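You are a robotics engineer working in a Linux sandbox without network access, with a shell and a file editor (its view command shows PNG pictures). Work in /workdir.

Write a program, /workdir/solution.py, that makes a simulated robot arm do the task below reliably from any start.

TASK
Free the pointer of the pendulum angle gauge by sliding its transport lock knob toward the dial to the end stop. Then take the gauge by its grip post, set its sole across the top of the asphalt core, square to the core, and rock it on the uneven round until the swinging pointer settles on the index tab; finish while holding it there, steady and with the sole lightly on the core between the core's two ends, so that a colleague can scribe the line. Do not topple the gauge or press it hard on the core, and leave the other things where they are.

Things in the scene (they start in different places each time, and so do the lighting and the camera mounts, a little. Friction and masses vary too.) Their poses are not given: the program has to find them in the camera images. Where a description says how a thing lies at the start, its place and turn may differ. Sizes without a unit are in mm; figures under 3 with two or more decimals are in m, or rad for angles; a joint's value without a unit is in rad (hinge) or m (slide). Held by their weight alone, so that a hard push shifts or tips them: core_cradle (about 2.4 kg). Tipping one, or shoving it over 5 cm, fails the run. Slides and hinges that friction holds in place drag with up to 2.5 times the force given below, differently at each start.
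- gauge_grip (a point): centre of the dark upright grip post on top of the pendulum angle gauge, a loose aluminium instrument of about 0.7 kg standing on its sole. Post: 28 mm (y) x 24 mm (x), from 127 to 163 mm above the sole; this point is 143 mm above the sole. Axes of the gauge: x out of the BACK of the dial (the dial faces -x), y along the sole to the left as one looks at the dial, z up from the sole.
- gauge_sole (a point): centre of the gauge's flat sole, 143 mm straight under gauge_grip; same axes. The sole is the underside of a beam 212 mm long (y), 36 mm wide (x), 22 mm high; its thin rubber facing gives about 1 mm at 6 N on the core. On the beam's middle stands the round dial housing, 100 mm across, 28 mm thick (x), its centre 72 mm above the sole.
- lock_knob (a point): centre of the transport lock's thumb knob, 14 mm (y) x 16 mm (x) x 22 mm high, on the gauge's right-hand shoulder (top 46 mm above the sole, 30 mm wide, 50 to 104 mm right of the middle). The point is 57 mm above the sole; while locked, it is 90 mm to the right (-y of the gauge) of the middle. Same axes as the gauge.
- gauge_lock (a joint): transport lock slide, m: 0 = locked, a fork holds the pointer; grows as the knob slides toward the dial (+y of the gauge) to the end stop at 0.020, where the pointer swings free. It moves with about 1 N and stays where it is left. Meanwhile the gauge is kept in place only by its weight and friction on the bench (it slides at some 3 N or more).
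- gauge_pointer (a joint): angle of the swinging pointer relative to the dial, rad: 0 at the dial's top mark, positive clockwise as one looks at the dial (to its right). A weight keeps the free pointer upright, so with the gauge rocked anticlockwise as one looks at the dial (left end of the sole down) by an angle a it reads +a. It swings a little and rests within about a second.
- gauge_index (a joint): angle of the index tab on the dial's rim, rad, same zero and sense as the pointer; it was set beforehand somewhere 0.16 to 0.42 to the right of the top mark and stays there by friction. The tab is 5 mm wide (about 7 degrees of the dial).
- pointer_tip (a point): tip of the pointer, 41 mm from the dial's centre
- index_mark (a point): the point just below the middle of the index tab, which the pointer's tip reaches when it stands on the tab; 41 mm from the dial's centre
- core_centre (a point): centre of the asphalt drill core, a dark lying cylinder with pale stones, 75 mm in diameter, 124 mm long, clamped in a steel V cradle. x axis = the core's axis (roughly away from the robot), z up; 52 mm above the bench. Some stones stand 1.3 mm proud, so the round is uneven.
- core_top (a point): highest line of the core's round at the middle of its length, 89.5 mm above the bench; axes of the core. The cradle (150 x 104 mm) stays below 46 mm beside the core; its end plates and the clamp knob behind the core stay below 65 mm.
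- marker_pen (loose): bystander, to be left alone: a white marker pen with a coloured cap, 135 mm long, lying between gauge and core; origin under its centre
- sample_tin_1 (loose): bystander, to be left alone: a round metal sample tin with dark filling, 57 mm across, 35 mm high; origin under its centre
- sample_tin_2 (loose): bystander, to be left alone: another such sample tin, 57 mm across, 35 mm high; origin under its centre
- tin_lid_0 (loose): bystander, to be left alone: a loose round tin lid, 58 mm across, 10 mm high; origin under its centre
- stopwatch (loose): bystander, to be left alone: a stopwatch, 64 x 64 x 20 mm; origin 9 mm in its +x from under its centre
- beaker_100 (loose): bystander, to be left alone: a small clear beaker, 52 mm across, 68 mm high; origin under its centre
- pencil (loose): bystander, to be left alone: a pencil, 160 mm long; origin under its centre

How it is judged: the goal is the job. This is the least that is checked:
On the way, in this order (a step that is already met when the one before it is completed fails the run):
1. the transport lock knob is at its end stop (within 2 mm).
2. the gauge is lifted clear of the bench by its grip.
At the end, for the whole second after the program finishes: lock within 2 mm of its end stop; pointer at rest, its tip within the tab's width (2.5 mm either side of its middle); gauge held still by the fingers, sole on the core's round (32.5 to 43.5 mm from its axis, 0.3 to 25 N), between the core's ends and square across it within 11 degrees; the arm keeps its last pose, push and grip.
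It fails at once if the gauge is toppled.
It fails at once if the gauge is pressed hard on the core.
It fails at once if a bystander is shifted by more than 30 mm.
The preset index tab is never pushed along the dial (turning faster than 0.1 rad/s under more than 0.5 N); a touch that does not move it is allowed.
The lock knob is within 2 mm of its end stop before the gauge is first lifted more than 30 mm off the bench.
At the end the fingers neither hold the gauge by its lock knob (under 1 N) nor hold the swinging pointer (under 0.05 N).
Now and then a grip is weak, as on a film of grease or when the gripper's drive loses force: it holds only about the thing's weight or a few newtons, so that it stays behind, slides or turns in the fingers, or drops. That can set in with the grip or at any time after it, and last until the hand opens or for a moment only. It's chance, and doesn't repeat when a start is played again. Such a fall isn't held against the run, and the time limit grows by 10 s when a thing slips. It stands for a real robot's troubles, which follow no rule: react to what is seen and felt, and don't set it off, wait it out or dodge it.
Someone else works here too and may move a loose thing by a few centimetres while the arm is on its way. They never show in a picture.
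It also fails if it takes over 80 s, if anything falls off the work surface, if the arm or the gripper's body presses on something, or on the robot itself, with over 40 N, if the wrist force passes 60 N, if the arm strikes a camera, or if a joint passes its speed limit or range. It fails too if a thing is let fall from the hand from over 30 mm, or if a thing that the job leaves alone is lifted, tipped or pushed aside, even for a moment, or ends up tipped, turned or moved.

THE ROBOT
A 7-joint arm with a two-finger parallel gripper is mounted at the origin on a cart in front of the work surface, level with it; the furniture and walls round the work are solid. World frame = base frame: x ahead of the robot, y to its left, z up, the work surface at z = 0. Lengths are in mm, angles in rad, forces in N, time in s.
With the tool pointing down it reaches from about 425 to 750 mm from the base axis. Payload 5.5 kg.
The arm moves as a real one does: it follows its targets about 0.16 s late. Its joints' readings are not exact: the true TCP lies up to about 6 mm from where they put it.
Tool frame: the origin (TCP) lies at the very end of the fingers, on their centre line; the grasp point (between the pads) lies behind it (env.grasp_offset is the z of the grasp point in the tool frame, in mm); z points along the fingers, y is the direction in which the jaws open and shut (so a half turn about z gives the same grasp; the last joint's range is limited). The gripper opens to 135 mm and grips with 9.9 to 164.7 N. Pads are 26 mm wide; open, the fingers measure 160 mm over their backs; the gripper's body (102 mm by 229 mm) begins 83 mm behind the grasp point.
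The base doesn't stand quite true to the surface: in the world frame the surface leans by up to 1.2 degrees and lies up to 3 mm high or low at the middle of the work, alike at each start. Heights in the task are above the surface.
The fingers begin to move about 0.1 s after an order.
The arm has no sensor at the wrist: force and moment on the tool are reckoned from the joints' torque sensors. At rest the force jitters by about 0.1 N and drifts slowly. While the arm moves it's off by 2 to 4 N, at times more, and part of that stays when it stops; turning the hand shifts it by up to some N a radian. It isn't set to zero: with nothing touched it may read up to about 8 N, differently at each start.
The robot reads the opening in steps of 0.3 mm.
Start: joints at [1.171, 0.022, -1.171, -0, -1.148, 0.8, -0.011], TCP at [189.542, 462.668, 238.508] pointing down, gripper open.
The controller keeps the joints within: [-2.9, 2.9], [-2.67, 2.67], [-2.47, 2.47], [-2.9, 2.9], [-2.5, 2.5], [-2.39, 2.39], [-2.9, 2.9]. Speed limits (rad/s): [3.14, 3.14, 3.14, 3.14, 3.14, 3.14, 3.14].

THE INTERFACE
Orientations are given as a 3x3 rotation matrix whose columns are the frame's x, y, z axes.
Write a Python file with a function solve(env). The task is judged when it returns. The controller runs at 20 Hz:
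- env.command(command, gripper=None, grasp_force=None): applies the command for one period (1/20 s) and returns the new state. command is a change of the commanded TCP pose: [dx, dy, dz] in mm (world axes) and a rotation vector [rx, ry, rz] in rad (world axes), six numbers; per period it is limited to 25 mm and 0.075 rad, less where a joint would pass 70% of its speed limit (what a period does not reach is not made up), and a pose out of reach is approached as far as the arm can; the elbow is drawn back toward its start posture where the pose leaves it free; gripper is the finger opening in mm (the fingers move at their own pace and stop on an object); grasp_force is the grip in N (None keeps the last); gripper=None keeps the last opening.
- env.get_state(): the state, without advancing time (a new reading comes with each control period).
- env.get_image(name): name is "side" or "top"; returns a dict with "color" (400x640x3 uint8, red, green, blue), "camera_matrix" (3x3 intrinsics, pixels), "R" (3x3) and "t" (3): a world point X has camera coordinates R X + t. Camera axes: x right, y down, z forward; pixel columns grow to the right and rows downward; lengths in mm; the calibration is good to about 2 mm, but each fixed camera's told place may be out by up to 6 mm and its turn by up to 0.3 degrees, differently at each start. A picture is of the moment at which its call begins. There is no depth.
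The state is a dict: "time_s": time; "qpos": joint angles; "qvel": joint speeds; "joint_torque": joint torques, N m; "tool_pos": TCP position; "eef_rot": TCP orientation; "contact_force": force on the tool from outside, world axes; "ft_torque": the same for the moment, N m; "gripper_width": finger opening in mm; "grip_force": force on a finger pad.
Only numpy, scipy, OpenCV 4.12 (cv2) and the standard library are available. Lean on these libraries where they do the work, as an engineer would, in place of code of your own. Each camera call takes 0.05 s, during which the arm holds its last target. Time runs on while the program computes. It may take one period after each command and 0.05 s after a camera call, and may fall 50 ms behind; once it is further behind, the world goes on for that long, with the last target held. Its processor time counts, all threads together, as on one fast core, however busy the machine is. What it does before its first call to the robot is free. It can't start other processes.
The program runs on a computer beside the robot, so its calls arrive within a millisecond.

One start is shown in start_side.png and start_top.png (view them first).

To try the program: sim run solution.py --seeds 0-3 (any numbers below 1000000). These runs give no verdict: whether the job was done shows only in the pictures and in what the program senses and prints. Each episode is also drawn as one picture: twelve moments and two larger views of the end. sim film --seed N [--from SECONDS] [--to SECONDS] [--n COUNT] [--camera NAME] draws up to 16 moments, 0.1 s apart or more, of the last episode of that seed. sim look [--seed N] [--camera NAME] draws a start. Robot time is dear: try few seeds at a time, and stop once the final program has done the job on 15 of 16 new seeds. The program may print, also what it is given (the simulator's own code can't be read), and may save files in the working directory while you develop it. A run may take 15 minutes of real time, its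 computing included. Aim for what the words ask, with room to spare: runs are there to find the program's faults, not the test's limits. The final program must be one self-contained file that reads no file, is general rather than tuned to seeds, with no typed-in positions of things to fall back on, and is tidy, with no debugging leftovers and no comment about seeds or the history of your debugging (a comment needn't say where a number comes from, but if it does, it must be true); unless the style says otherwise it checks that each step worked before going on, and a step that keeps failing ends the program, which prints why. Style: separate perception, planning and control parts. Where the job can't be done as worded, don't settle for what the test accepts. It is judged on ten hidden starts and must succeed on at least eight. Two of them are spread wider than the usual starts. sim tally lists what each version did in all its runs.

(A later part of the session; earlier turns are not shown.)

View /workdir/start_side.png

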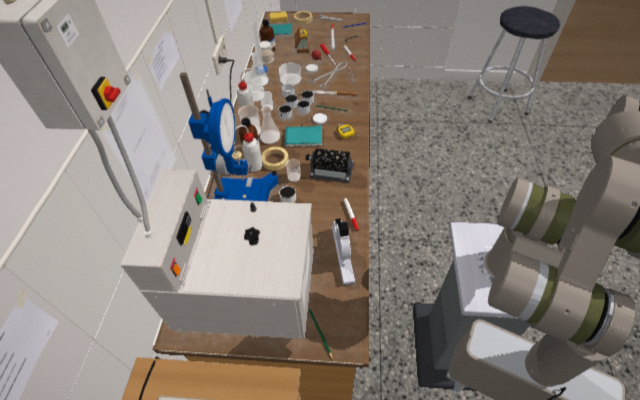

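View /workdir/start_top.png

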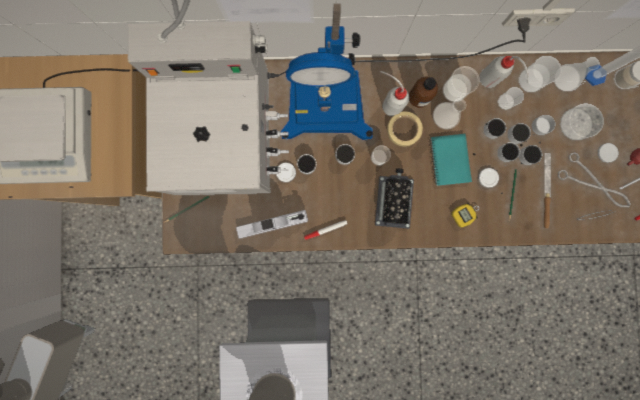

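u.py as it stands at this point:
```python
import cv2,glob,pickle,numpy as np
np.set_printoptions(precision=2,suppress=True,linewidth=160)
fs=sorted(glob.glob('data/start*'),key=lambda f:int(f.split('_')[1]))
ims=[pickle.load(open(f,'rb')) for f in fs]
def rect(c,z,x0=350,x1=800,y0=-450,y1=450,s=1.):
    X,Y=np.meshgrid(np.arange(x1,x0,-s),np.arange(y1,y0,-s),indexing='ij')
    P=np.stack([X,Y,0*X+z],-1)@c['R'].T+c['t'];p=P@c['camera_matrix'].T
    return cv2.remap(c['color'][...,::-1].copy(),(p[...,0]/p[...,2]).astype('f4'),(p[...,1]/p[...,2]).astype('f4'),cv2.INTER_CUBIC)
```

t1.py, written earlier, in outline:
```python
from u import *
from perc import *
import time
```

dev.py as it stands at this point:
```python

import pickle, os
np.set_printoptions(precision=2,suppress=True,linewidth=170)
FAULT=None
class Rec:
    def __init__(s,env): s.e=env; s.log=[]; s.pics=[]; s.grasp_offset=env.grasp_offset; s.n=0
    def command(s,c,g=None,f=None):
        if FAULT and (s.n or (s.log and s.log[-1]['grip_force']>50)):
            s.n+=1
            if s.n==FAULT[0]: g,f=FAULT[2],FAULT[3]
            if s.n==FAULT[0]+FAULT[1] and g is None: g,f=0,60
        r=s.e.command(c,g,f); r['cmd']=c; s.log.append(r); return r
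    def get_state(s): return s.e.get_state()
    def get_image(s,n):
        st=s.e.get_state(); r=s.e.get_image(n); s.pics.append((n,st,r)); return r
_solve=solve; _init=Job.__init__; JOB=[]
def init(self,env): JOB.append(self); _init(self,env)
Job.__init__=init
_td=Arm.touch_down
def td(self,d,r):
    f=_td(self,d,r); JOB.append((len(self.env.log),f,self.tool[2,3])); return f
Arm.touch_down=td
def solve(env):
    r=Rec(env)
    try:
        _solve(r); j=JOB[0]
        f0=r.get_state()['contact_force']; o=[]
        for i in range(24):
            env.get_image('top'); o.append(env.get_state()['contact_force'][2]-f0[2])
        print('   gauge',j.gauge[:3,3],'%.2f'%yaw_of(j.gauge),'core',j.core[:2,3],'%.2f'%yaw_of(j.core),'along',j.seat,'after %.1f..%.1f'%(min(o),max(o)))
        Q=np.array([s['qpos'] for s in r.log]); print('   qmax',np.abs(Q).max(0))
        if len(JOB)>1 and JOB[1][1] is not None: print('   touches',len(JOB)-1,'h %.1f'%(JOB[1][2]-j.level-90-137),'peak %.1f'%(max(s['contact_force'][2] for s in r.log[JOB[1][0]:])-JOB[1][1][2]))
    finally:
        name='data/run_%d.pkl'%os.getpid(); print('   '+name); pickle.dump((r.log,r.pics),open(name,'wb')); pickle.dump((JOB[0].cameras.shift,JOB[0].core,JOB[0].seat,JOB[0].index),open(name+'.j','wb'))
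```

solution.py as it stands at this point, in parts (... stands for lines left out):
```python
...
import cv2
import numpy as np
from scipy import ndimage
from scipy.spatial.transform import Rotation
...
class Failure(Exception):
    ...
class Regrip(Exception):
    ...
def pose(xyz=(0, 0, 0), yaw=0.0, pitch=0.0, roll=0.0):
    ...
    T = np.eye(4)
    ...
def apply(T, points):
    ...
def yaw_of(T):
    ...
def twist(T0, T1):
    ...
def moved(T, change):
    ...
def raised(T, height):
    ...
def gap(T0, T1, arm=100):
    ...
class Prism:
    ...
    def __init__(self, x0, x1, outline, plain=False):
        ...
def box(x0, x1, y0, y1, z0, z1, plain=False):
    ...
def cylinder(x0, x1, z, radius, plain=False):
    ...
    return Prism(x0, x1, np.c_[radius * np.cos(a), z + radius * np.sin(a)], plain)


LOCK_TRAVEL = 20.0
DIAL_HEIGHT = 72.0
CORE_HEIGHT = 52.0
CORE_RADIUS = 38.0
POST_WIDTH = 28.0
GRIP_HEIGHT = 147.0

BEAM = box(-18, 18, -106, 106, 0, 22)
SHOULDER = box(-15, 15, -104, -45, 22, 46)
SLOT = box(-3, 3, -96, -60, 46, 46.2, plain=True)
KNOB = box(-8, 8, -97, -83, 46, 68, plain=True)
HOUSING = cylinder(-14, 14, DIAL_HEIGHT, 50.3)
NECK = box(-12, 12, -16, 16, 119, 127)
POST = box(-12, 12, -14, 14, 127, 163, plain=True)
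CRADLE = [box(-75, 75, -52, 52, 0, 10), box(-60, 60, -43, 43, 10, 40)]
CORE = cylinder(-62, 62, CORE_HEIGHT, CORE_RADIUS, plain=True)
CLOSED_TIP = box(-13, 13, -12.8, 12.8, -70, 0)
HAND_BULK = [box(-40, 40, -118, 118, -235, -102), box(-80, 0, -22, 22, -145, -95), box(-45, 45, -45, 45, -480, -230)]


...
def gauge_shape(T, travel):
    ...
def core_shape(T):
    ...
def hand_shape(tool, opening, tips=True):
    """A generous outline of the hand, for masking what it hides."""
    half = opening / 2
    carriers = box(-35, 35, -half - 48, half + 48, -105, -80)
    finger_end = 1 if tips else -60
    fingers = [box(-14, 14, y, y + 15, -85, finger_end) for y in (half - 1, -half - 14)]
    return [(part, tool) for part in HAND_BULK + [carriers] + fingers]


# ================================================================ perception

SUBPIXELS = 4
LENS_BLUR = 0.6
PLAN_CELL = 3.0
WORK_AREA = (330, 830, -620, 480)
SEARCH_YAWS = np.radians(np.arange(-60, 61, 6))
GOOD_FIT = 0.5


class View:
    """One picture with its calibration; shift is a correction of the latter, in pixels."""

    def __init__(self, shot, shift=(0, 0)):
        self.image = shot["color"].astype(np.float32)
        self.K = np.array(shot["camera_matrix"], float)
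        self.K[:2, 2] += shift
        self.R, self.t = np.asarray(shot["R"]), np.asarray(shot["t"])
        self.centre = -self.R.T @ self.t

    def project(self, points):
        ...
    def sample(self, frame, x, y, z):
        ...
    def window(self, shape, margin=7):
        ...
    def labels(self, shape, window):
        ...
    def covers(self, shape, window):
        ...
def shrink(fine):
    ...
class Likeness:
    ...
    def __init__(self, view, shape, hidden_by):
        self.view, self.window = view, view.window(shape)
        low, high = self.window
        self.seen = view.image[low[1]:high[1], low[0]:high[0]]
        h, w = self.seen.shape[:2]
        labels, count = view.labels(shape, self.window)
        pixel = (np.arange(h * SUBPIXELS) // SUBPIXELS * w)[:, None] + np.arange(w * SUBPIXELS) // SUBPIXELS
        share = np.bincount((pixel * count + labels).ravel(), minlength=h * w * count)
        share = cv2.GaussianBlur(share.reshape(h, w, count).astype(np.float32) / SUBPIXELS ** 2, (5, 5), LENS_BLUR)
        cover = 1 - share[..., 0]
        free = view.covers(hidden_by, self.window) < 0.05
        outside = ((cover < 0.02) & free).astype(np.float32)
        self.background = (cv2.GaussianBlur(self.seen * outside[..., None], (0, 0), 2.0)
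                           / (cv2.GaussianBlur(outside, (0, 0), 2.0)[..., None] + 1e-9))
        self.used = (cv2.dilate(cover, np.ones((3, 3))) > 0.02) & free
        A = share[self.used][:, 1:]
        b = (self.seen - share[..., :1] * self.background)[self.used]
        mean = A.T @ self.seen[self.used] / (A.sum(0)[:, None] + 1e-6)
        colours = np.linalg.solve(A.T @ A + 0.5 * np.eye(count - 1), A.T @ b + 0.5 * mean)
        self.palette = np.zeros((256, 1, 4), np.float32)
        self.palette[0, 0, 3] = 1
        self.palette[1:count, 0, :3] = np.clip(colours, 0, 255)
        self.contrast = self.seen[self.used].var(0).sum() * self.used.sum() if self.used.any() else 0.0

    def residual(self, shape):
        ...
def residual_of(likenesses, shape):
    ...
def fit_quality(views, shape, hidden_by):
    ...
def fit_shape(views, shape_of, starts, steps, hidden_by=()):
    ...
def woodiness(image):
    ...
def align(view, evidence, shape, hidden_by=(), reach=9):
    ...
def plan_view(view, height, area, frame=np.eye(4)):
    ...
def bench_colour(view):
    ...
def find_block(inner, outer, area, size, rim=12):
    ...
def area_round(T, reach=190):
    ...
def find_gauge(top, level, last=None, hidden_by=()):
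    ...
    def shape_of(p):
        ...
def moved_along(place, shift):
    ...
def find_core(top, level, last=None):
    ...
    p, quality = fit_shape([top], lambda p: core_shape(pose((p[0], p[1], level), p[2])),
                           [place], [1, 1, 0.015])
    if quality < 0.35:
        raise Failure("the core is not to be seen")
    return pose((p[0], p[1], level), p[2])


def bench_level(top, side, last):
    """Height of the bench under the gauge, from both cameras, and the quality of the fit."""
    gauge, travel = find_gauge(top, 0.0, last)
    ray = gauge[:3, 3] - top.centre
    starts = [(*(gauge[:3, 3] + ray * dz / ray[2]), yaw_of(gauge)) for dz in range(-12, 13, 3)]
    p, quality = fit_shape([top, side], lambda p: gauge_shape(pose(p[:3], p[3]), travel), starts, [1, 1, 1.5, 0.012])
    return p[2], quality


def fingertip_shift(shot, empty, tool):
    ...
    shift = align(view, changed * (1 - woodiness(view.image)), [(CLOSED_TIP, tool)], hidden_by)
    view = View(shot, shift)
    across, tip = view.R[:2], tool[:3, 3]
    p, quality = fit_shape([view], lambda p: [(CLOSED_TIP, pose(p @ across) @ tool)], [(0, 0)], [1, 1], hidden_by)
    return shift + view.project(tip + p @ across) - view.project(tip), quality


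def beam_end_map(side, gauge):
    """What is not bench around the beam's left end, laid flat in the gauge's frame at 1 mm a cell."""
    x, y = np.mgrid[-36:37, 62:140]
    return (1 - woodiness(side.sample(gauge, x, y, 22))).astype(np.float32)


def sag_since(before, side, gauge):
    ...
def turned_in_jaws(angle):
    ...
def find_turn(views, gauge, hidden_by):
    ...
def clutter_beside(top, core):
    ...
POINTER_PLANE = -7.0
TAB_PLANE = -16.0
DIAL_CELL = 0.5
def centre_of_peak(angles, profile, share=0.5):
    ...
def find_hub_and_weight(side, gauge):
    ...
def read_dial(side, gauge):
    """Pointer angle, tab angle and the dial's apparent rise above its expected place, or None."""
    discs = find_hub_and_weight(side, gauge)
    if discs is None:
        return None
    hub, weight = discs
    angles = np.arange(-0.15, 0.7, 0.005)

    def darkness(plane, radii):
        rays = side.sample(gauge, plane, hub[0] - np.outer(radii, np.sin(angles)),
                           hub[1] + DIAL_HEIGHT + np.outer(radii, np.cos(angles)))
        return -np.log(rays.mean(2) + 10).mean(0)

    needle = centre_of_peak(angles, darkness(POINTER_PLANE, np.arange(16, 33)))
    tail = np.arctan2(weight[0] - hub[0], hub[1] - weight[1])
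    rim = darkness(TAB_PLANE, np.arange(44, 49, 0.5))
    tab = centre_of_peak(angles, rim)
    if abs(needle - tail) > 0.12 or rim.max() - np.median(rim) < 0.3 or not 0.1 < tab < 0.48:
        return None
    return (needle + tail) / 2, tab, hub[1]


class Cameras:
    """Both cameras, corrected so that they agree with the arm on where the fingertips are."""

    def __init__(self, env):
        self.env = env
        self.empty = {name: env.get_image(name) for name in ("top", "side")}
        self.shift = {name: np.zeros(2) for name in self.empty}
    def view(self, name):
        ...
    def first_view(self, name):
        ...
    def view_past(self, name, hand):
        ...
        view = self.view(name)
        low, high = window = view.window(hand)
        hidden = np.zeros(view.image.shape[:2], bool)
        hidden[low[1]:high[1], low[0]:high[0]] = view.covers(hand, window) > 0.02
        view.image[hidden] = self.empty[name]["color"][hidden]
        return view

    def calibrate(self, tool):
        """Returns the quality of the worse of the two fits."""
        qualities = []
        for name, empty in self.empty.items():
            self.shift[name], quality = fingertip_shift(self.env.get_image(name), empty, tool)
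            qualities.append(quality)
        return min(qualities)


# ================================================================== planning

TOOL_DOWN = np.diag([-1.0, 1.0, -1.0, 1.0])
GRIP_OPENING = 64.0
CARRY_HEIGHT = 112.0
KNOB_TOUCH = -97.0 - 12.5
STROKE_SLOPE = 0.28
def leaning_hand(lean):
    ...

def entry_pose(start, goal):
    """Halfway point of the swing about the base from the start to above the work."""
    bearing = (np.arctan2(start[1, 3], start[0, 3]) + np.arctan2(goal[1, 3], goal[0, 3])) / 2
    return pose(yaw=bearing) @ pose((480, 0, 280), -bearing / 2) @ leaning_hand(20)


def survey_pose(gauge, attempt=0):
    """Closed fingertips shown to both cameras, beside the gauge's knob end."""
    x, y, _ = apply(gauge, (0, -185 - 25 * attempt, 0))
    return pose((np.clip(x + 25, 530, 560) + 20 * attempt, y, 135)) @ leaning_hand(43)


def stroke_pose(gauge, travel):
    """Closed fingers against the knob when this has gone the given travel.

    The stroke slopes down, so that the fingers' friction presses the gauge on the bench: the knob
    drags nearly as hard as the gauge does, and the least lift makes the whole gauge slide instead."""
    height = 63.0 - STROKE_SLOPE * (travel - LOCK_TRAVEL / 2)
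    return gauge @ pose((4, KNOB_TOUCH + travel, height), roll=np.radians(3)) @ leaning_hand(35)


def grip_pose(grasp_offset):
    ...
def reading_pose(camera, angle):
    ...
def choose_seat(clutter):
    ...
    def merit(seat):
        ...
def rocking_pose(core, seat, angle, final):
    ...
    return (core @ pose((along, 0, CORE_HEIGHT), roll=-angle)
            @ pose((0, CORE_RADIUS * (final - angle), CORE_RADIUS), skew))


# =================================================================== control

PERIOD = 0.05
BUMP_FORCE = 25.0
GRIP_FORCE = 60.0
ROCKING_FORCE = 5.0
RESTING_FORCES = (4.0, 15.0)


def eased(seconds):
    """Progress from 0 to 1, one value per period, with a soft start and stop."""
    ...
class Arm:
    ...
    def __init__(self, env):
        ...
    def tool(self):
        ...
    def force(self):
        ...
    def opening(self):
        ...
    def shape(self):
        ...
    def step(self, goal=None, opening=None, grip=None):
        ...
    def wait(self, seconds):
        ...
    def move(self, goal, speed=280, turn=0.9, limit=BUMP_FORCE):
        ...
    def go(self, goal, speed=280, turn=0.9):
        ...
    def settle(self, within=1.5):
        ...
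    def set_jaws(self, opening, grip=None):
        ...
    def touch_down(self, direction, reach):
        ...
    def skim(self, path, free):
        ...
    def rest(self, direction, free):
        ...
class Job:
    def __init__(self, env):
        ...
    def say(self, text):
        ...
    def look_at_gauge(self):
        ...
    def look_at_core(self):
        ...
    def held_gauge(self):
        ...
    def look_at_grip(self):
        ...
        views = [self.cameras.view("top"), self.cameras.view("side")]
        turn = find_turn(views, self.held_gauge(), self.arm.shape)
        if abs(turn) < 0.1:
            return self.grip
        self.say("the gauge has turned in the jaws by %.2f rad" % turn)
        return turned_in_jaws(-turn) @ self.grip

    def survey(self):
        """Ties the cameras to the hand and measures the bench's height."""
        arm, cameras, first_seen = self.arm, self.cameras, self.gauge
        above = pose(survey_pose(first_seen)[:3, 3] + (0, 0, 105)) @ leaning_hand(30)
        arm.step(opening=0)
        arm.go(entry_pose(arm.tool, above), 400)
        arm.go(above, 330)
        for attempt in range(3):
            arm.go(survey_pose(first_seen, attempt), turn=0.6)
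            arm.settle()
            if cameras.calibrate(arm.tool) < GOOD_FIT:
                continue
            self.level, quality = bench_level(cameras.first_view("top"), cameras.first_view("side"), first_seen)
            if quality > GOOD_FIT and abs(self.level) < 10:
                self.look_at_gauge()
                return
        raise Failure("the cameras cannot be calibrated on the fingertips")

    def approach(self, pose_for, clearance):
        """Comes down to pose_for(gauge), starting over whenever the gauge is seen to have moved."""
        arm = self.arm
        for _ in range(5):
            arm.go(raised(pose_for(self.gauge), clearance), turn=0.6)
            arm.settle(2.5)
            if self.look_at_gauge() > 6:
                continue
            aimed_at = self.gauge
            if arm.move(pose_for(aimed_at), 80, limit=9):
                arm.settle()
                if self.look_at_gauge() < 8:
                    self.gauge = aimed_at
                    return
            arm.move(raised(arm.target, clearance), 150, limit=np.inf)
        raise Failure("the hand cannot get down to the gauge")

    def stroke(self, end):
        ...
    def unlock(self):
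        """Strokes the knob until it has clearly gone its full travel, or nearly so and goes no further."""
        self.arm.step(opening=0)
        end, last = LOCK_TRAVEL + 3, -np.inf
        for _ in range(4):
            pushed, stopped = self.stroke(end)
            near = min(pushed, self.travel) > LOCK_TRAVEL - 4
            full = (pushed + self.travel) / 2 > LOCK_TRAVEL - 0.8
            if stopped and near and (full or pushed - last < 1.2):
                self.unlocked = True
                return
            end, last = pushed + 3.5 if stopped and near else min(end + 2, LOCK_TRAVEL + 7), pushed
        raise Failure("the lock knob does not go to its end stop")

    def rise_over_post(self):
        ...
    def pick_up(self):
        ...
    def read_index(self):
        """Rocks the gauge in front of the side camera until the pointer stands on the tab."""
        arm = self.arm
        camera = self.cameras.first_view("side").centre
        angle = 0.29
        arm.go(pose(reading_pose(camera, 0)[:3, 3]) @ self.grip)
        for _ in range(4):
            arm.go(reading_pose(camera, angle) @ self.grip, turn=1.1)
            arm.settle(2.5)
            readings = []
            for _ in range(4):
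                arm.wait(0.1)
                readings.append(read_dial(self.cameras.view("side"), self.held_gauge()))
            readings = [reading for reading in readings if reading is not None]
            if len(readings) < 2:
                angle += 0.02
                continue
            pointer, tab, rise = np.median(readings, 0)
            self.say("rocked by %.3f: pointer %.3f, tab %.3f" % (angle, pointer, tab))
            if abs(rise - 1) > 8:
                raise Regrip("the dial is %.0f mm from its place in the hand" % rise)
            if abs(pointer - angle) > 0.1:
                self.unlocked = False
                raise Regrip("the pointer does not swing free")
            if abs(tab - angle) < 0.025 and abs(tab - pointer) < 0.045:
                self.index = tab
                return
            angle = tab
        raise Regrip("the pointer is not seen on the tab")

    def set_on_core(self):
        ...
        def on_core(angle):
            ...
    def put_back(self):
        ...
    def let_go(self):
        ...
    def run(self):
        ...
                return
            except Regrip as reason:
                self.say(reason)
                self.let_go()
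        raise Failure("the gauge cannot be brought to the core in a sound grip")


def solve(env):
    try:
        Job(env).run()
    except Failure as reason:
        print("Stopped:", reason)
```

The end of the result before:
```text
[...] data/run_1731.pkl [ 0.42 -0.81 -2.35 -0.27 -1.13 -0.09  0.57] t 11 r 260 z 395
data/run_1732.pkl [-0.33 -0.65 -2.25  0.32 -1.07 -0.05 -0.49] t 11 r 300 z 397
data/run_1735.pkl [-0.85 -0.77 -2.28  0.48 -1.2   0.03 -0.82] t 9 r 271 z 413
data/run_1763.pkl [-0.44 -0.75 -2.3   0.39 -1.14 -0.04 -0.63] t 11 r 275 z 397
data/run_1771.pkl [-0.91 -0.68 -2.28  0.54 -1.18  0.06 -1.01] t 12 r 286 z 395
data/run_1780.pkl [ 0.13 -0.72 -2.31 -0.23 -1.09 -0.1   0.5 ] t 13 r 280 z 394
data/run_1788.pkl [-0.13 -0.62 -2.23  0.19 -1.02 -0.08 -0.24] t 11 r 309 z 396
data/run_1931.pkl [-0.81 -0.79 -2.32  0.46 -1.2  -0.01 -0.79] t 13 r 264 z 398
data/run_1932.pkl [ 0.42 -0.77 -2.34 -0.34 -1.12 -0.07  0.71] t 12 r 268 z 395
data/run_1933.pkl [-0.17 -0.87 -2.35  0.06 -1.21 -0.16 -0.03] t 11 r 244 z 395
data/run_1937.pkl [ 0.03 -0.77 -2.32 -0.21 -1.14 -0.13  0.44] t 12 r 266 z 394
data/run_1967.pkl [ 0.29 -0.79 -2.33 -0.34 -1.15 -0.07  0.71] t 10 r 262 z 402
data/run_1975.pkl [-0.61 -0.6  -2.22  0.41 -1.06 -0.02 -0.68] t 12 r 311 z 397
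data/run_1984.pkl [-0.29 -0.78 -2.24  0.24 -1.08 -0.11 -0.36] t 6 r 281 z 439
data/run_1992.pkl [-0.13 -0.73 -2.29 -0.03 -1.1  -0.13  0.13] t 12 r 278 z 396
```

```bash
cd /workdir; i=0; for F in "(24,6,29.5,60) 23" "(125,400,0,10) 24" "(185,400,0,10) 25" "(8,8,28.6,60) 26"; do set -- $F; i=$((i+1)); cat solution.py dev.py | sed "s/^FAULT=None/FAULT=$1/" > rf$i.py; sim run rf$i.py --seeds $2 > o$i & done; wait; cat o1 o2 o3 o4
```

```text
seed 23: ran (54.14 s, 1.79 s of it while the program computed)
  peaks (forces smoothed over 0.04 s; joint_speed as a share of its limit): {'wrist_N': 8.49, 'joint_speed': 0.48}; upsets: ['angle_gauge was moved 27 mm at 3.2 s']
  printed:
     12.9 s  knob seen at 22.7 mm, pushed to 23.1 mm; the gauge gave way by 0.0 mm
     19.3 s  knob seen at 22.6 mm, pushed to 22.7 mm; the gauge gave way by 2.3 mm
     24.9 s  the grip has weakened
     25.2 s  the gauge has left the fingers
     35.7 s  rocked by 0.290: pointer 0.285, tab 0.178
     37.1 s  rocked by 0.178: pointer 0.178, tab 0.181
     51.6 s  holding the gauge on the core at 0.181 rad with 5.3 N
       gauge [495.99  39.9    6.75] 0.06 core [ 550.01 -384.47] -0.19 along (0, 0) after -0.1..3.9
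       qmax [1.17 0.77 2.29 0.58 1.24 1.18 1.3 ]
       touches 2 h 3.6 peak 9.1
       data/run_2174.pkl
seed 23 drawn, picture: /workdir/pics/film_48_23.png
1 run
seed 24: ran (64.01 s, 1.51 s of it while the program computed)
  peaks (forces smoothed over 0.04 s; joint_speed as a share of its limit): {'wrist_N': 7.15, 'joint_speed': 0.51}; upsets: ['angle_gauge was moved 35 mm at 3.1 s']
  printed:
     13.3 s  knob seen at 20.1 mm, pushed to 21.2 mm; the gauge gave way by 2.2 mm
     24.0 s  rocked by 0.290: pointer 0.287, tab 0.350
     24.2 s  the grip has weakened
     43.0 s  rocked by 0.290: pointer 0.289, tab 0.354
     44.2 s  rocked by 0.354: pointer 0.345, tab 0.353
     61.5 s  holding the gauge on the core at 0.353 rad with 8.9 N
       gauge [475.52  65.78  -1.11] -0.28 core [ 553.08 -302.57] -0.35 along (0, 0) after 0.0..1.3
       qmax [1.17 1.04 2.41 0.48 1.4  1.29 1.26]
       touches 2 h 3.8 peak 8.3
       data/run_2168.pkl
seed 24 drawn, picture: /workdir/pics/film_46_24.png
1 run
seed 25: ran (62.35 s, 1.8 s of it while the program computed)
  peaks (forces smoothed over 0.04 s; joint_speed as a share of its limit): {'wrist_N': 8.34, 'joint_speed': 0.54}
  printed:
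     13.2 s  knob seen at 21.4 mm, pushed to 20.9 mm; the gauge gave way by 2.1 mm
     23.1 s  rocked by 0.290: pointer 0.295, tab 0.196
     24.4 s  rocked by 0.196: pointer 0.199, tab 0.201
     27.3 s  the grip has weakened
     39.1 s  the grip has weakened
     59.8 s  holding the gauge on the core at 0.201 rad with 13.1 N
       gauge [523.32 -61.88  -3.21] -0.12 core [ 514.56 -415.81] 0.04 along (0, 0) after -0.0..0.2
       qmax [1.17 0.63 2.23 0.68 1.25 1.17 1.28]
       touches 2 h 7.5 peak 15.4
       data/run_2167.pkl
seed 25 drawn, picture: /workdir/pics/film_47_25.png
1 run
seed 26: ran (45.86 s, 1.61 s of it while the program computed)
  peaks (forces smoothed over 0.04 s; joint_speed as a share of its limit): {'wrist_N': 20.92, 'joint_speed': 0.46}
  printed:
     13.0 s  knob seen at 20.9 mm, pushed to 22.2 mm; the gauge gave way by 0.9 mm
     18.0 s  the grip has weakened
     29.1 s  rocked by 0.290: pointer 0.284, tab 0.302
     43.4 s  holding the gauge on the core at 0.302 rad with 4.7 N
       gauge [560.02 -92.68  -1.29] -0.01 core [ 548.22 -391.15] -0.31 along (0, 0) after -0.4..1.0
       qmax [1.17 0.53 2.06 0.68 1.25 1.18 1.24]
       touches 2 h 3.1 peak 6.3
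       data/run_2172.pkl
seed 26 drawn, picture: /workdir/pics/film_49_26.png
1 run
```

```bash
cd /workdir; cat > t6.py <<'E'
from u import *
import solution as S, sys, os
from t1 import overlay
def tool(s):
    T=np.eye(4);T[:3,:3]=s['eef_rot'];T[:3,3]=s['tool_pos'];return T
o=[]
for f in sorted(glob.glob('data/run_*.pkl.j')):
    if int(f[9:13])<1900: continue
    log,pics=pickle.load(open(f[:-2],'rb'));sh0=pickle.load(open(f,'rb'))[0]
    e={n:c for n,s,c in pics[:2]};sh={};q={}
    for n,s,c in pics[2:4]: sh[n],q[n]=S.fingertip_shift(c,e[n],tool(s))
    l,ql=S.bench_level(S.View(e['top'],sh['top']),S.View(e['side'],sh['side']),None)
    l0,_=S.bench_level(S.View(e['top'],sh0['top']),S.View(e['side'],sh0['side']),None)
    # ground truth: the dial's rise is seen with the old shift; z of the tool at closing gives the rest
    r=[S.read_dial(S.View(c,sh['side']),tool(s)@np.linalg.inv(S.grip_pose(-11.5))) for n,s,c in pics if n=='side' and s['grip_force']>30]
    r=[x[2] for x in r if x][:4]
    z=[s['tool_pos'][2] for s in log if s['grip_force']>30][0]-137.04
    print(f,sh['top'],sh['side'],'q %.2f %.2f %.2f'%(q['top'],q['side'],ql),'level %.1f  from dial %.1f  diff %.1f'%(l,z+np.median(r),l-z-np.median(r)))
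    o.append(np.hstack([overlay(S.View(c,sh[n]),[(S.CLOSED_TIP,tool(s))],8,(24 if n=='top' else 36,36)) for n,s,c in pics[2:4]]))
o+=[o[0]*0]*(-len(o)%4)
cv2.imwrite('z1.png',np.vstack([np.hstack(o[i:i+4]) for i in range(0,len(o),4)]))
E
python3 t6.py
```

View /workdir/z1.png

```text
data/run_1931.pkl.j [-0.71 -1.17] [-0.06  3.1 ] q 0.91 0.84 0.89 level -1.3  from dial 5.0  diff -6.4
data/run_1932.pkl.j [-0.57  0.59] [1.26 1.43] q 0.95 0.75 0.86 level -3.1  from dial -0.4  diff -2.7
data/run_1933.pkl.j [-0.18  3.49] [ 2.39 -2.09] q 0.93 0.92 0.89 level -3.2  from dial 0.2  diff -3.4
data/run_1937.pkl.j [-0.03  1.24] [0.66 2.03] q 0.94 0.75 0.85 level -4.3  from dial 0.3  diff -4.5
data/run_1967.pkl.j [-1.03  0.24] [-1.12 -0.32] q 0.82 0.77 0.84 level -4.0  from dial -2.2  diff -1.8
data/run_1975.pkl.j [3.31 1.98] [-0.61 -1.88] q 0.92 0.90 0.77 level -2.0  from dial 3.8  diff -5.7
data/run_1984.pkl.j [-0.42 -0.75] [3.09 0.31] q 0.91 0.93 0.79 level 3.4  from dial 1.2  diff 2.2
data/run_1992.pkl.j [1.21 1.77] [1.47 0.47] q 0.87 0.77 0.85 level -1.2  from dial 2.6  diff -3.8
data/run_2167.pkl.j [1.28 3.49] [2.18 1.08] q 0.77 0.93 0.89 level -3.3  from dial 2.9  diff -6.2
data/run_2168.pkl.j [-1.74  3.33] [-0.03 -1.77] q 0.92 0.71 0.88 level -1.5  from dial -0.3  diff -1.2
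data/run_2172.pkl.j [-1.16  3.92] [0.91 1.22] q 0.93 0.74 0.88 level -1.6  from dial 5.2  diff -6.8
data/run_2174.pkl.j [1.72 1.08] [-1.11  0.84] q 0.91 0.68 0.71 level 12.0  from dial 5.5  diff 6.6
```

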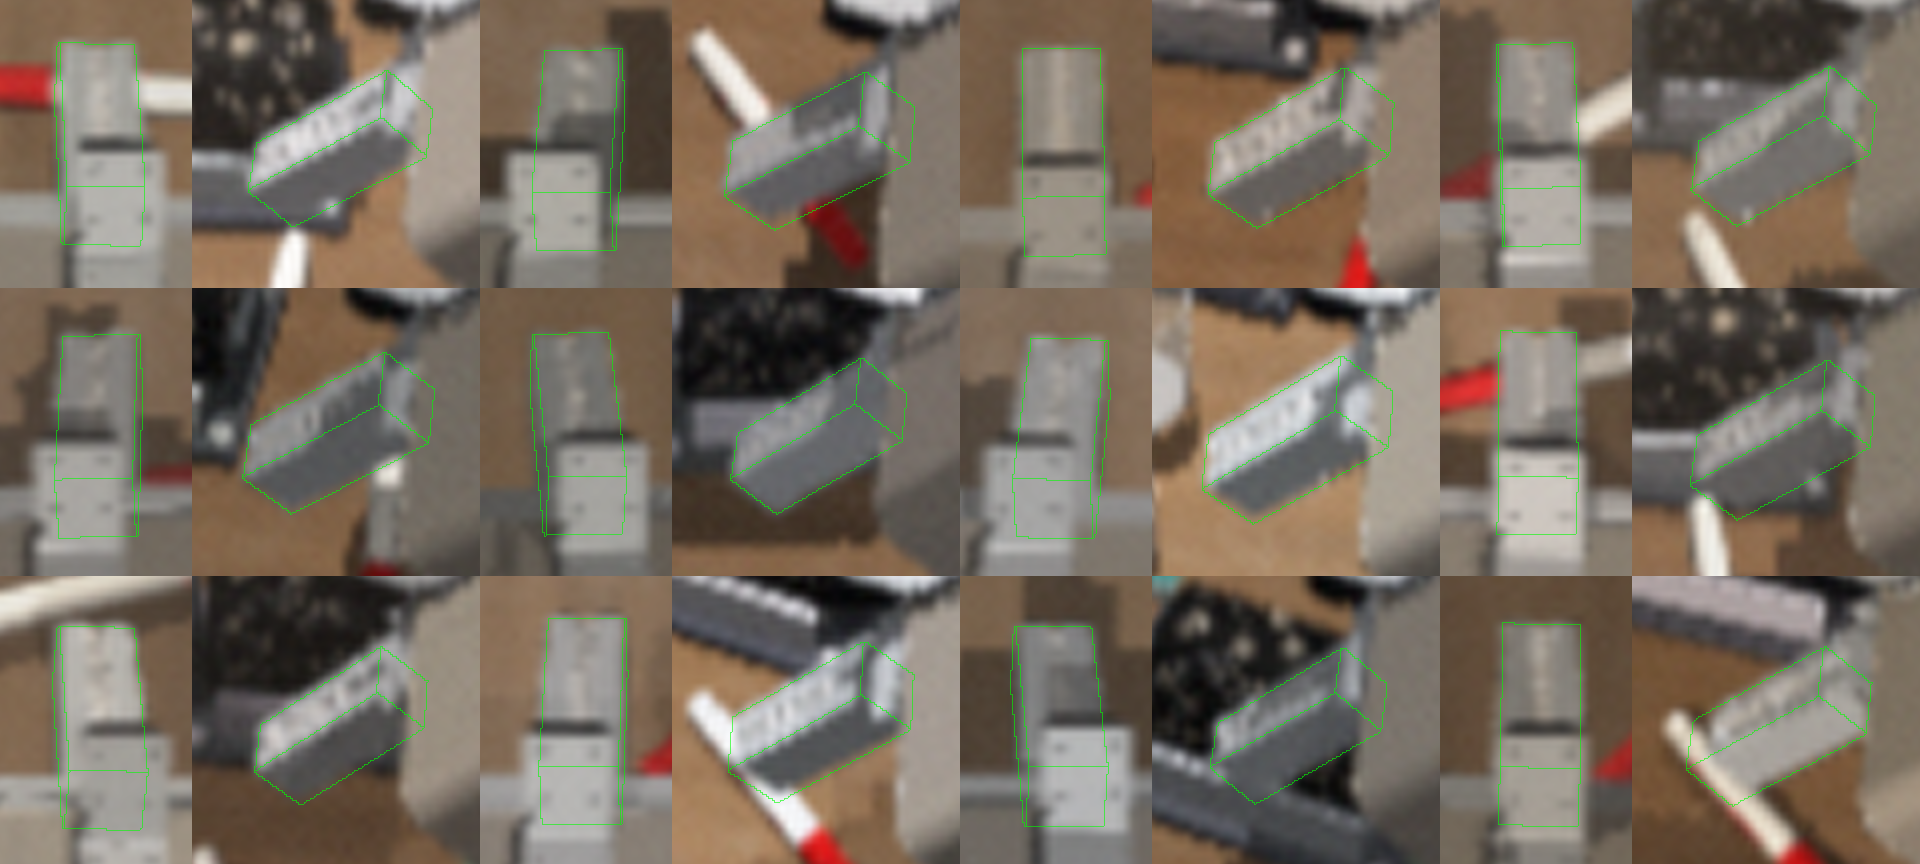

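```bash
cd /workdir; python3 - <<'E'
s=open('solution.py').read()
def sub(a,b):
    global s
    assert s.count(a)==1,a
    s=s.replace(a,b)
def rep(a,b,new):
    global s
    i=s.index(a); j=s.index(b,i) if b else len(s); s=s[:i]+new+s[j:]
sub('''    """One picture with its calibration; shift is a correction of the latter, in pixels."""

    def __init__(self, shot, shift=(0, 0)):
        self.image = shot["color"].astype(np.float32)
''','''    """One picture with its calibration.

    shift corrects the calibration, in pixels; backdrop is a picture without the thing looked for."""

    def __init__(self, shot, shift=(0, 0), backdrop=None):
        self.image = shot["color"].astype(np.float32)
        self.backdrop = backdrop
''')
rep("        self.background = (","        self.used",'''        behind = np.ones_like(self.seen)
        if view.backdrop is not None:
            behind += view.backdrop[low[1]:high[1], low[0]:high[0]]
        self.background = behind * (cv2.GaussianBlur(self.seen * outside[..., None], (0, 0), 2.0)
                                    / (cv2.GaussianBlur(behind * outside[..., None], (0, 0), 2.0) + 1e-9))
''')
rep("def bench_level","def beam_end_map",'''def camera_shift(shot, shape, hidden_by=(), backdrop=None):
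    """Pixels by which a camera sees a shape away from where it is known to be, and the fit's quality."""
    view = View(shot)
    evidence = 1 - woodiness(view.image)
    if backdrop is not None:
        evidence *= np.clip(np.abs(view.image - backdrop).max(2) / 25, 0, 1)
    shift = align(view, evidence, shape, hidden_by)
    view = View(shot, shift, backdrop)
    across, origin = view.R[:2], shape[0][1][:3, 3]
    starts = [(u, v) for u in (-3, 0, 3) for v in (-3, 0, 3)]
    p, quality = fit_shape([view], lambda p: [(solid, pose(p @ across) @ T) for solid, T in shape],
                           starts, [1, 1], hidden_by)
    return shift + view.project(origin + p @ across) - view.project(origin), quality


''')
sub('corrected so that they agree with the arm on where the fingertips are."""','corrected so that they agree with the arm on where things are."""')
rep("    def calibrate(self, tool)","# ================================================================== planning",'''    def calibrate_top(self, tool):
        """Ties the top camera to the closed fingertips; returns whether they were made out."""
        self.shift["top"], quality = camera_shift(self.env.get_image("top"), [(CLOSED_TIP, tool)],
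                                                  hand_shape(tool, 0, tips=False), self.empty["top"]["color"])
        return quality > 0.7

    def calibrate_side(self, level, first_seen):
        """Ties the side camera to the top one by the gauge in their first pictures."""
        gauge, travel = find_gauge(self.first_view("top"), level, first_seen)
        shift, quality = camera_shift(self.empty["side"], gauge_shape(gauge, travel))
        if quality < GOOD_FIT:
            raise Failure("the two cameras do not agree on the gauge")
        self.shift["side"] = shift


''')
rep("def survey_pose","def stroke_pose",'''def survey_pose(gauge, attempt=0):
    """Closed fingertips shown to the top camera, beyond the gauge's knob end."""
    return pose((540 - 15 * attempt, gauge[1, 3] - 190 - 30 * attempt, 185)) @ leaning_hand(43)


def probe_pose(gauge):
    """Closed fingers with their lowest edge on the middle of the post's top."""
    return gauge @ pose((0, 0, POST_TOP)) @ leaning_hand(35) @ pose((-13, 0, 0))


''')
sub("POST_WIDTH = 28.0\n","POST_WIDTH = 28.0\nPOST_TOP = 163.0\n")
sub("127, 163, plain","127, POST_TOP, plain")
rep("    def survey(self)","    def approach",'''    def survey(self):
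        """Ties the cameras to the hand and feels for the height of the gauge, and so of the bench."""
        arm, first_seen = self.arm, self.gauge
        arm.step(opening=0)
        arm.go(entry_pose(arm.tool, survey_pose(first_seen)), 400)
        for attempt in range(3):
            arm.go(survey_pose(first_seen, attempt), 300)
            arm.settle()
            if self.cameras.calibrate_top(arm.tool):
                break
        else:
            raise Failure("the fingertips are not to be made out")
        self.look_at_gauge()
        self.feel_level()
        self.cameras.calibrate_side(self.level, first_seen)

    def feel_level(self):
        arm = self.arm
        for _ in range(3):
            self.approach(lambda gauge: raised(probe_pose(gauge), 11), 18)
            touched = arm.touch_down(DOWN, 22) is not None
            level = arm.tool[2, 3] - probe_pose(self.gauge)[2, 3]
            arm.go(raised(probe_pose(self.gauge), 30), 150)
            if touched:
                self.level = level
                self.gauge = raised(self.gauge, level)
                return
        raise Failure("the fingers do not meet the top of the post")

''')
sub("BUMP_FORCE = 25.0\n","DOWN = np.array([0.0, 0.0, -1.0])\nBUMP_FORCE = 25.0\n")
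sub('''        self.arm.step(opening=0)
        end, last''','''        self.arm.go(raised(stroke_pose(self.gauge, -8), 125))
        self.arm.set_jaws(0)
        end, last''')
sub('''            if abs(rise - 1) > 8:
                raise Regrip("the dial is %.0f mm from its place in the hand" % rise)''','''            if rise < -9:
                raise Regrip("the gauge has slid down by about %.0f mm" % -rise)''')
open('solution.py','w').write(s)
d=open('dev.py').read().replace("f=_td(self,d,r); JOB.append","f=_td(self,d,r)\n    if self.holding: JOB.append").replace("self.tool[2,3])); return f","self.tool[2,3]))\n    return f")
d=d.replace("def solve(env):","""_rd=read_dial; RISE=[]
def read_dial(*a):
    r=_rd(*a); RISE.append(r[2] if r else np.nan); return r
_cs=camera_shift
def camera_shift(*a):
    r=_cs(*a); print('   shift',r[0],'%.2f'%r[1]); return r
def solve(env):""").replace("np.abs(Q).max(0))","np.abs(Q).max(0)[2].round(2),'rise',np.array(RISE).round(1))")
open('dev.py','w').write(d)
E
cat solution.py dev.py > r.py; sim run r.py --seeds 23,21,9,27-31 | grep -v drawn
```

```text
seed 23: ran (47.83 s, 1.13 s of it while the program computed)
  peaks (forces smoothed over 0.04 s; joint_speed as a share of its limit): {'wrist_N': 8.44, 'joint_speed': 0.48}; upsets: ['angle_gauge was moved 27 mm at 3.0 s']
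  printed:
       shift [1.66 1.01] 0.95
       shift [ 2.01 -1.04] 0.95
     19.1 s  knob seen at 22.7 mm, pushed to 21.7 mm; the gauge gave way by 1.4 mm
     29.6 s  rocked by 0.290: pointer 0.286, tab 0.192
     30.9 s  rocked by 0.192: pointer 0.199, tab 0.182
     45.3 s  holding the gauge on the core at 0.182 rad with 5.5 N
       gauge [490.74  51.67  -1.17] 0.07 core [ 549.61 -386.69] -0.19 along (0, 0) after -3.5..-0.1
       qmax 2.3 rise [-0.   0.2  0.4  0.3  0.  -0.1 -0.1  0. ]
       touches 2 h 3.8 peak 8.5
       data/run_2284.pkl
seed 21: ran (79.58 s, 2.52 s of it while the program computed)
  peaks (forces smoothed over 0.04 s; joint_speed as a share of its limit): {'wrist_N': 6.94, 'joint_speed': 0.4}
  printed:
       shift [-0.82 -0.23] 0.94
       shift [ 4.29 -0.28] 0.77
     18.6 s  knob seen at 18.2 mm, pushed to 18.3 mm; the gauge gave way by 4.8 mm
     25.0 s  knob seen at 20.7 mm, pushed to 18.5 mm; the gauge gave way by 3.3 mm
     39.4 s  the pointer is not seen on the tab
     46.4 s  the gauge has turned in the jaws by -0.12 rad
     60.6 s  rocked by 0.290: pointer 0.285, tab 0.318
     61.7 s  rocked by 0.318: pointer 0.319, tab 0.323
     77.0 s  holding the gauge on the core at 0.323 rad with 12.5 N
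       gauge [503.33 126.36  -1.33] 0.36 core [ 614.64 -302.74] -0.25 along (42, 0) after -0.3..0.0
       qmax 2.19 rise [ nan  nan  nan  nan  nan  nan  nan  nan  nan  nan  nan  nan  nan  nan  nan  nan -0.3 -0.5 -0.6 -0.6 -0.3 -0.4 -0.3 -0.3]
       touches 2 h 1.8 peak 11.5
       data/run_2286.pkl
seed 9: ran (49.58 s, 1.28 s of it while the program computed)
  peaks (forces smoothed over 0.04 s; joint_speed as a share of its limit): {'wrist_N': 8.35, 'joint_speed': 0.49}; upsets: ['angle_gauge was moved 22 mm at 6.3 s']
  printed:
       shift [-0.4  -1.23] 0.96
       shift [0.45 3.08] 0.89
     19.9 s  knob seen at 20.5 mm, pushed to 20.7 mm; the gauge gave way by 2.5 mm
     29.9 s  rocked by 0.290: pointer 0.283, tab 0.158
     31.2 s  rocked by 0.158: pointer 0.149, tab 0.162
     47.0 s  holding the gauge on the core at 0.162 rad with 14.7 N
       gauge [465.08 -52.35   0.06] -0.08 core [ 578.66 -362.41] 0.10 along (-8, 0) after -0.0..0.2
       qmax 2.32 rise [4.8 4.6 4.6 4.6 4.6 4.4 4.4 4.5]
       touches 2 h 2.4 peak 13.8
       data/run_2287.pkl
seed 27: ran (49.78 s, 1.32 s of it while the program computed)
  peaks (forces smoothed over 0.04 s; joint_speed as a share of its limit): {'wrist_N': 8.27, 'joint_speed': 0.51}; upsets: ['angle_gauge was moved 32 mm at 3.3 s']
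  printed:
       shift [1.46 0.22] 0.95
       shift [2.86 1.86] 0.80
     20.0 s  knob seen at 21.3 mm, pushed to 21.0 mm; the gauge gave way by 2.1 mm
     30.4 s  rocked by 0.290: pointer 0.283, tab 0.322
     31.5 s  rocked by 0.322: pointer 0.321, tab 0.318
     47.2 s  holding the gauge on the core at 0.318 rad with 12.1 N
       gauge [472.87  10.97  -1.23] -0.12 core [ 522.1  -350.28] 0.13 along (0, 0) after -0.4..-0.1
       qmax 2.36 rise [3.6 3.7 3.8 4.1 3.6 3.9 4.1 3.9]
       touches 2 h 4.0 peak 14.4
       data/run_2289.pkl
seed 28: ran (48.03 s, 1.62 s of it while the program computed)
  peaks (forces smoothed over 0.04 s; joint_speed as a share of its limit): {'wrist_N': 12.1, 'joint_speed': 0.68}
  printed:
       shift [-1.38  1.8 ] 0.93
       shift [1.26 1.6 ] 0.86
     19.5 s  knob seen at 19.3 mm, pushed to 21.3 mm; the gauge gave way by 0.9 mm
     30.2 s  rocked by 0.290: pointer 0.285, tab 0.299
     45.5 s  holding the gauge on the core at 0.299 rad with 12.4 N
       gauge [534.38  93.33  -3.33] -0.28 core [ 523.95 -282.23] 0.13 along (0, 0) after -0.1..0.2
       qmax 2.31 rise [2.2 2.3 2.1 2.1]
       touches 2 h 5.6 peak 11.3
       data/run_2330.pkl
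seed 29: ran (54.38 s, 1.48 s of it while the program computed)
  peaks (forces smoothed over 0.04 s; joint_speed as a share of its limit): {'wrist_N': 15.74, 'joint_speed': 0.62}
  printed:
       shift [0.89 2.36] 0.88
       shift [1.16 1.9 ] 0.87
     19.3 s  knob seen at 21.7 mm, pushed to 21.6 mm; the gauge gave way by 1.7 mm
     30.0 s  rocked by 0.290: pointer 0.281, tab 0.177
     31.3 s  rocked by 0.177: pointer 0.173, tab 0.159
     51.8 s  holding the gauge on the core at 0.159 rad with 6.6 N
       gauge [496.5   52.88  -2.15] -0.20 core [ 635.96 -312.34] -0.18 along (18, 0) after -0.3..0.0
       qmax 2.35 rise [2.  2.3 2.1 2.  2.1 2.2 2.1 2.2]
       touches 3 h 2.7 peak 22.2
       data/run_2338.pkl
seed 30: ran (78.6 s, 2.15 s of it while the program computed)
  peaks (forces smoothed over 0.04 s; joint_speed as a share of its limit): {'wrist_N': 8.32, 'joint_speed': 0.53}
  printed:
       shift [2.   3.15] 0.94
       shift [-0.18  0.25] 0.69
     19.7 s  knob seen at 20.2 mm, pushed to 21.1 mm; the gauge gave way by 2.1 mm
     24.9 s  the gauge stayed 12 mm behind
     39.4 s  the pointer is not seen on the tab
     57.3 s  rocked by 0.290: pointer 0.275, tab 0.386
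     58.6 s  rocked by 0.386: pointer 0.378, tab 0.388
     76.0 s  holding the gauge on the core at 0.388 rad with 14.4 N
       gauge [501.63   5.95  -1.54] -0.13 core [ 538.77 -299.26] -0.25 along (0, 0) after -0.2..0.1
       qmax 2.34 rise [nan nan nan nan nan nan nan nan nan nan nan nan nan nan nan nan 6.2 6.5 6.3 6.2 6.3 6.  5.8 6.3]
       touches 2 h 3.3 peak 12.8
       data/run_2346.pkl
seed 31: ran (48.42 s, 1.37 s of it while the program computed)
  peaks (forces smoothed over 0.04 s; joint_speed as a share of its limit): {'wrist_N': 9.73, 'joint_speed': 0.49}; upsets: ['angle_gauge was moved 18 mm at 3.8 s']
  printed:
       shift [ 0.42 -1.12] 0.97
       shift [ 3.4  -1.78] 0.79
     19.5 s  knob seen at 21.3 mm, pushed to 20.8 mm; the gauge gave way by 2.5 mm
     30.0 s  rocked by 0.290: pointer 0.279, tab 0.416
     31.3 s  rocked by 0.416: pointer 0.406, tab 0.415
     45.9 s  holding the gauge on the core at 0.415 rad with 5.5 N
       gauge [511.    92.11  -2.41] -0.07 core [ 603.89 -348.68] -0.30 along (0, 0) after -0.1..3.4
       qmax 2.31 rise [1.8 1.7 1.8 1.4 1.8 1.7 1.5 1.5]
       touches 2 h 3.8 peak 17.0
       data/run_2354.pkl
8 run
```

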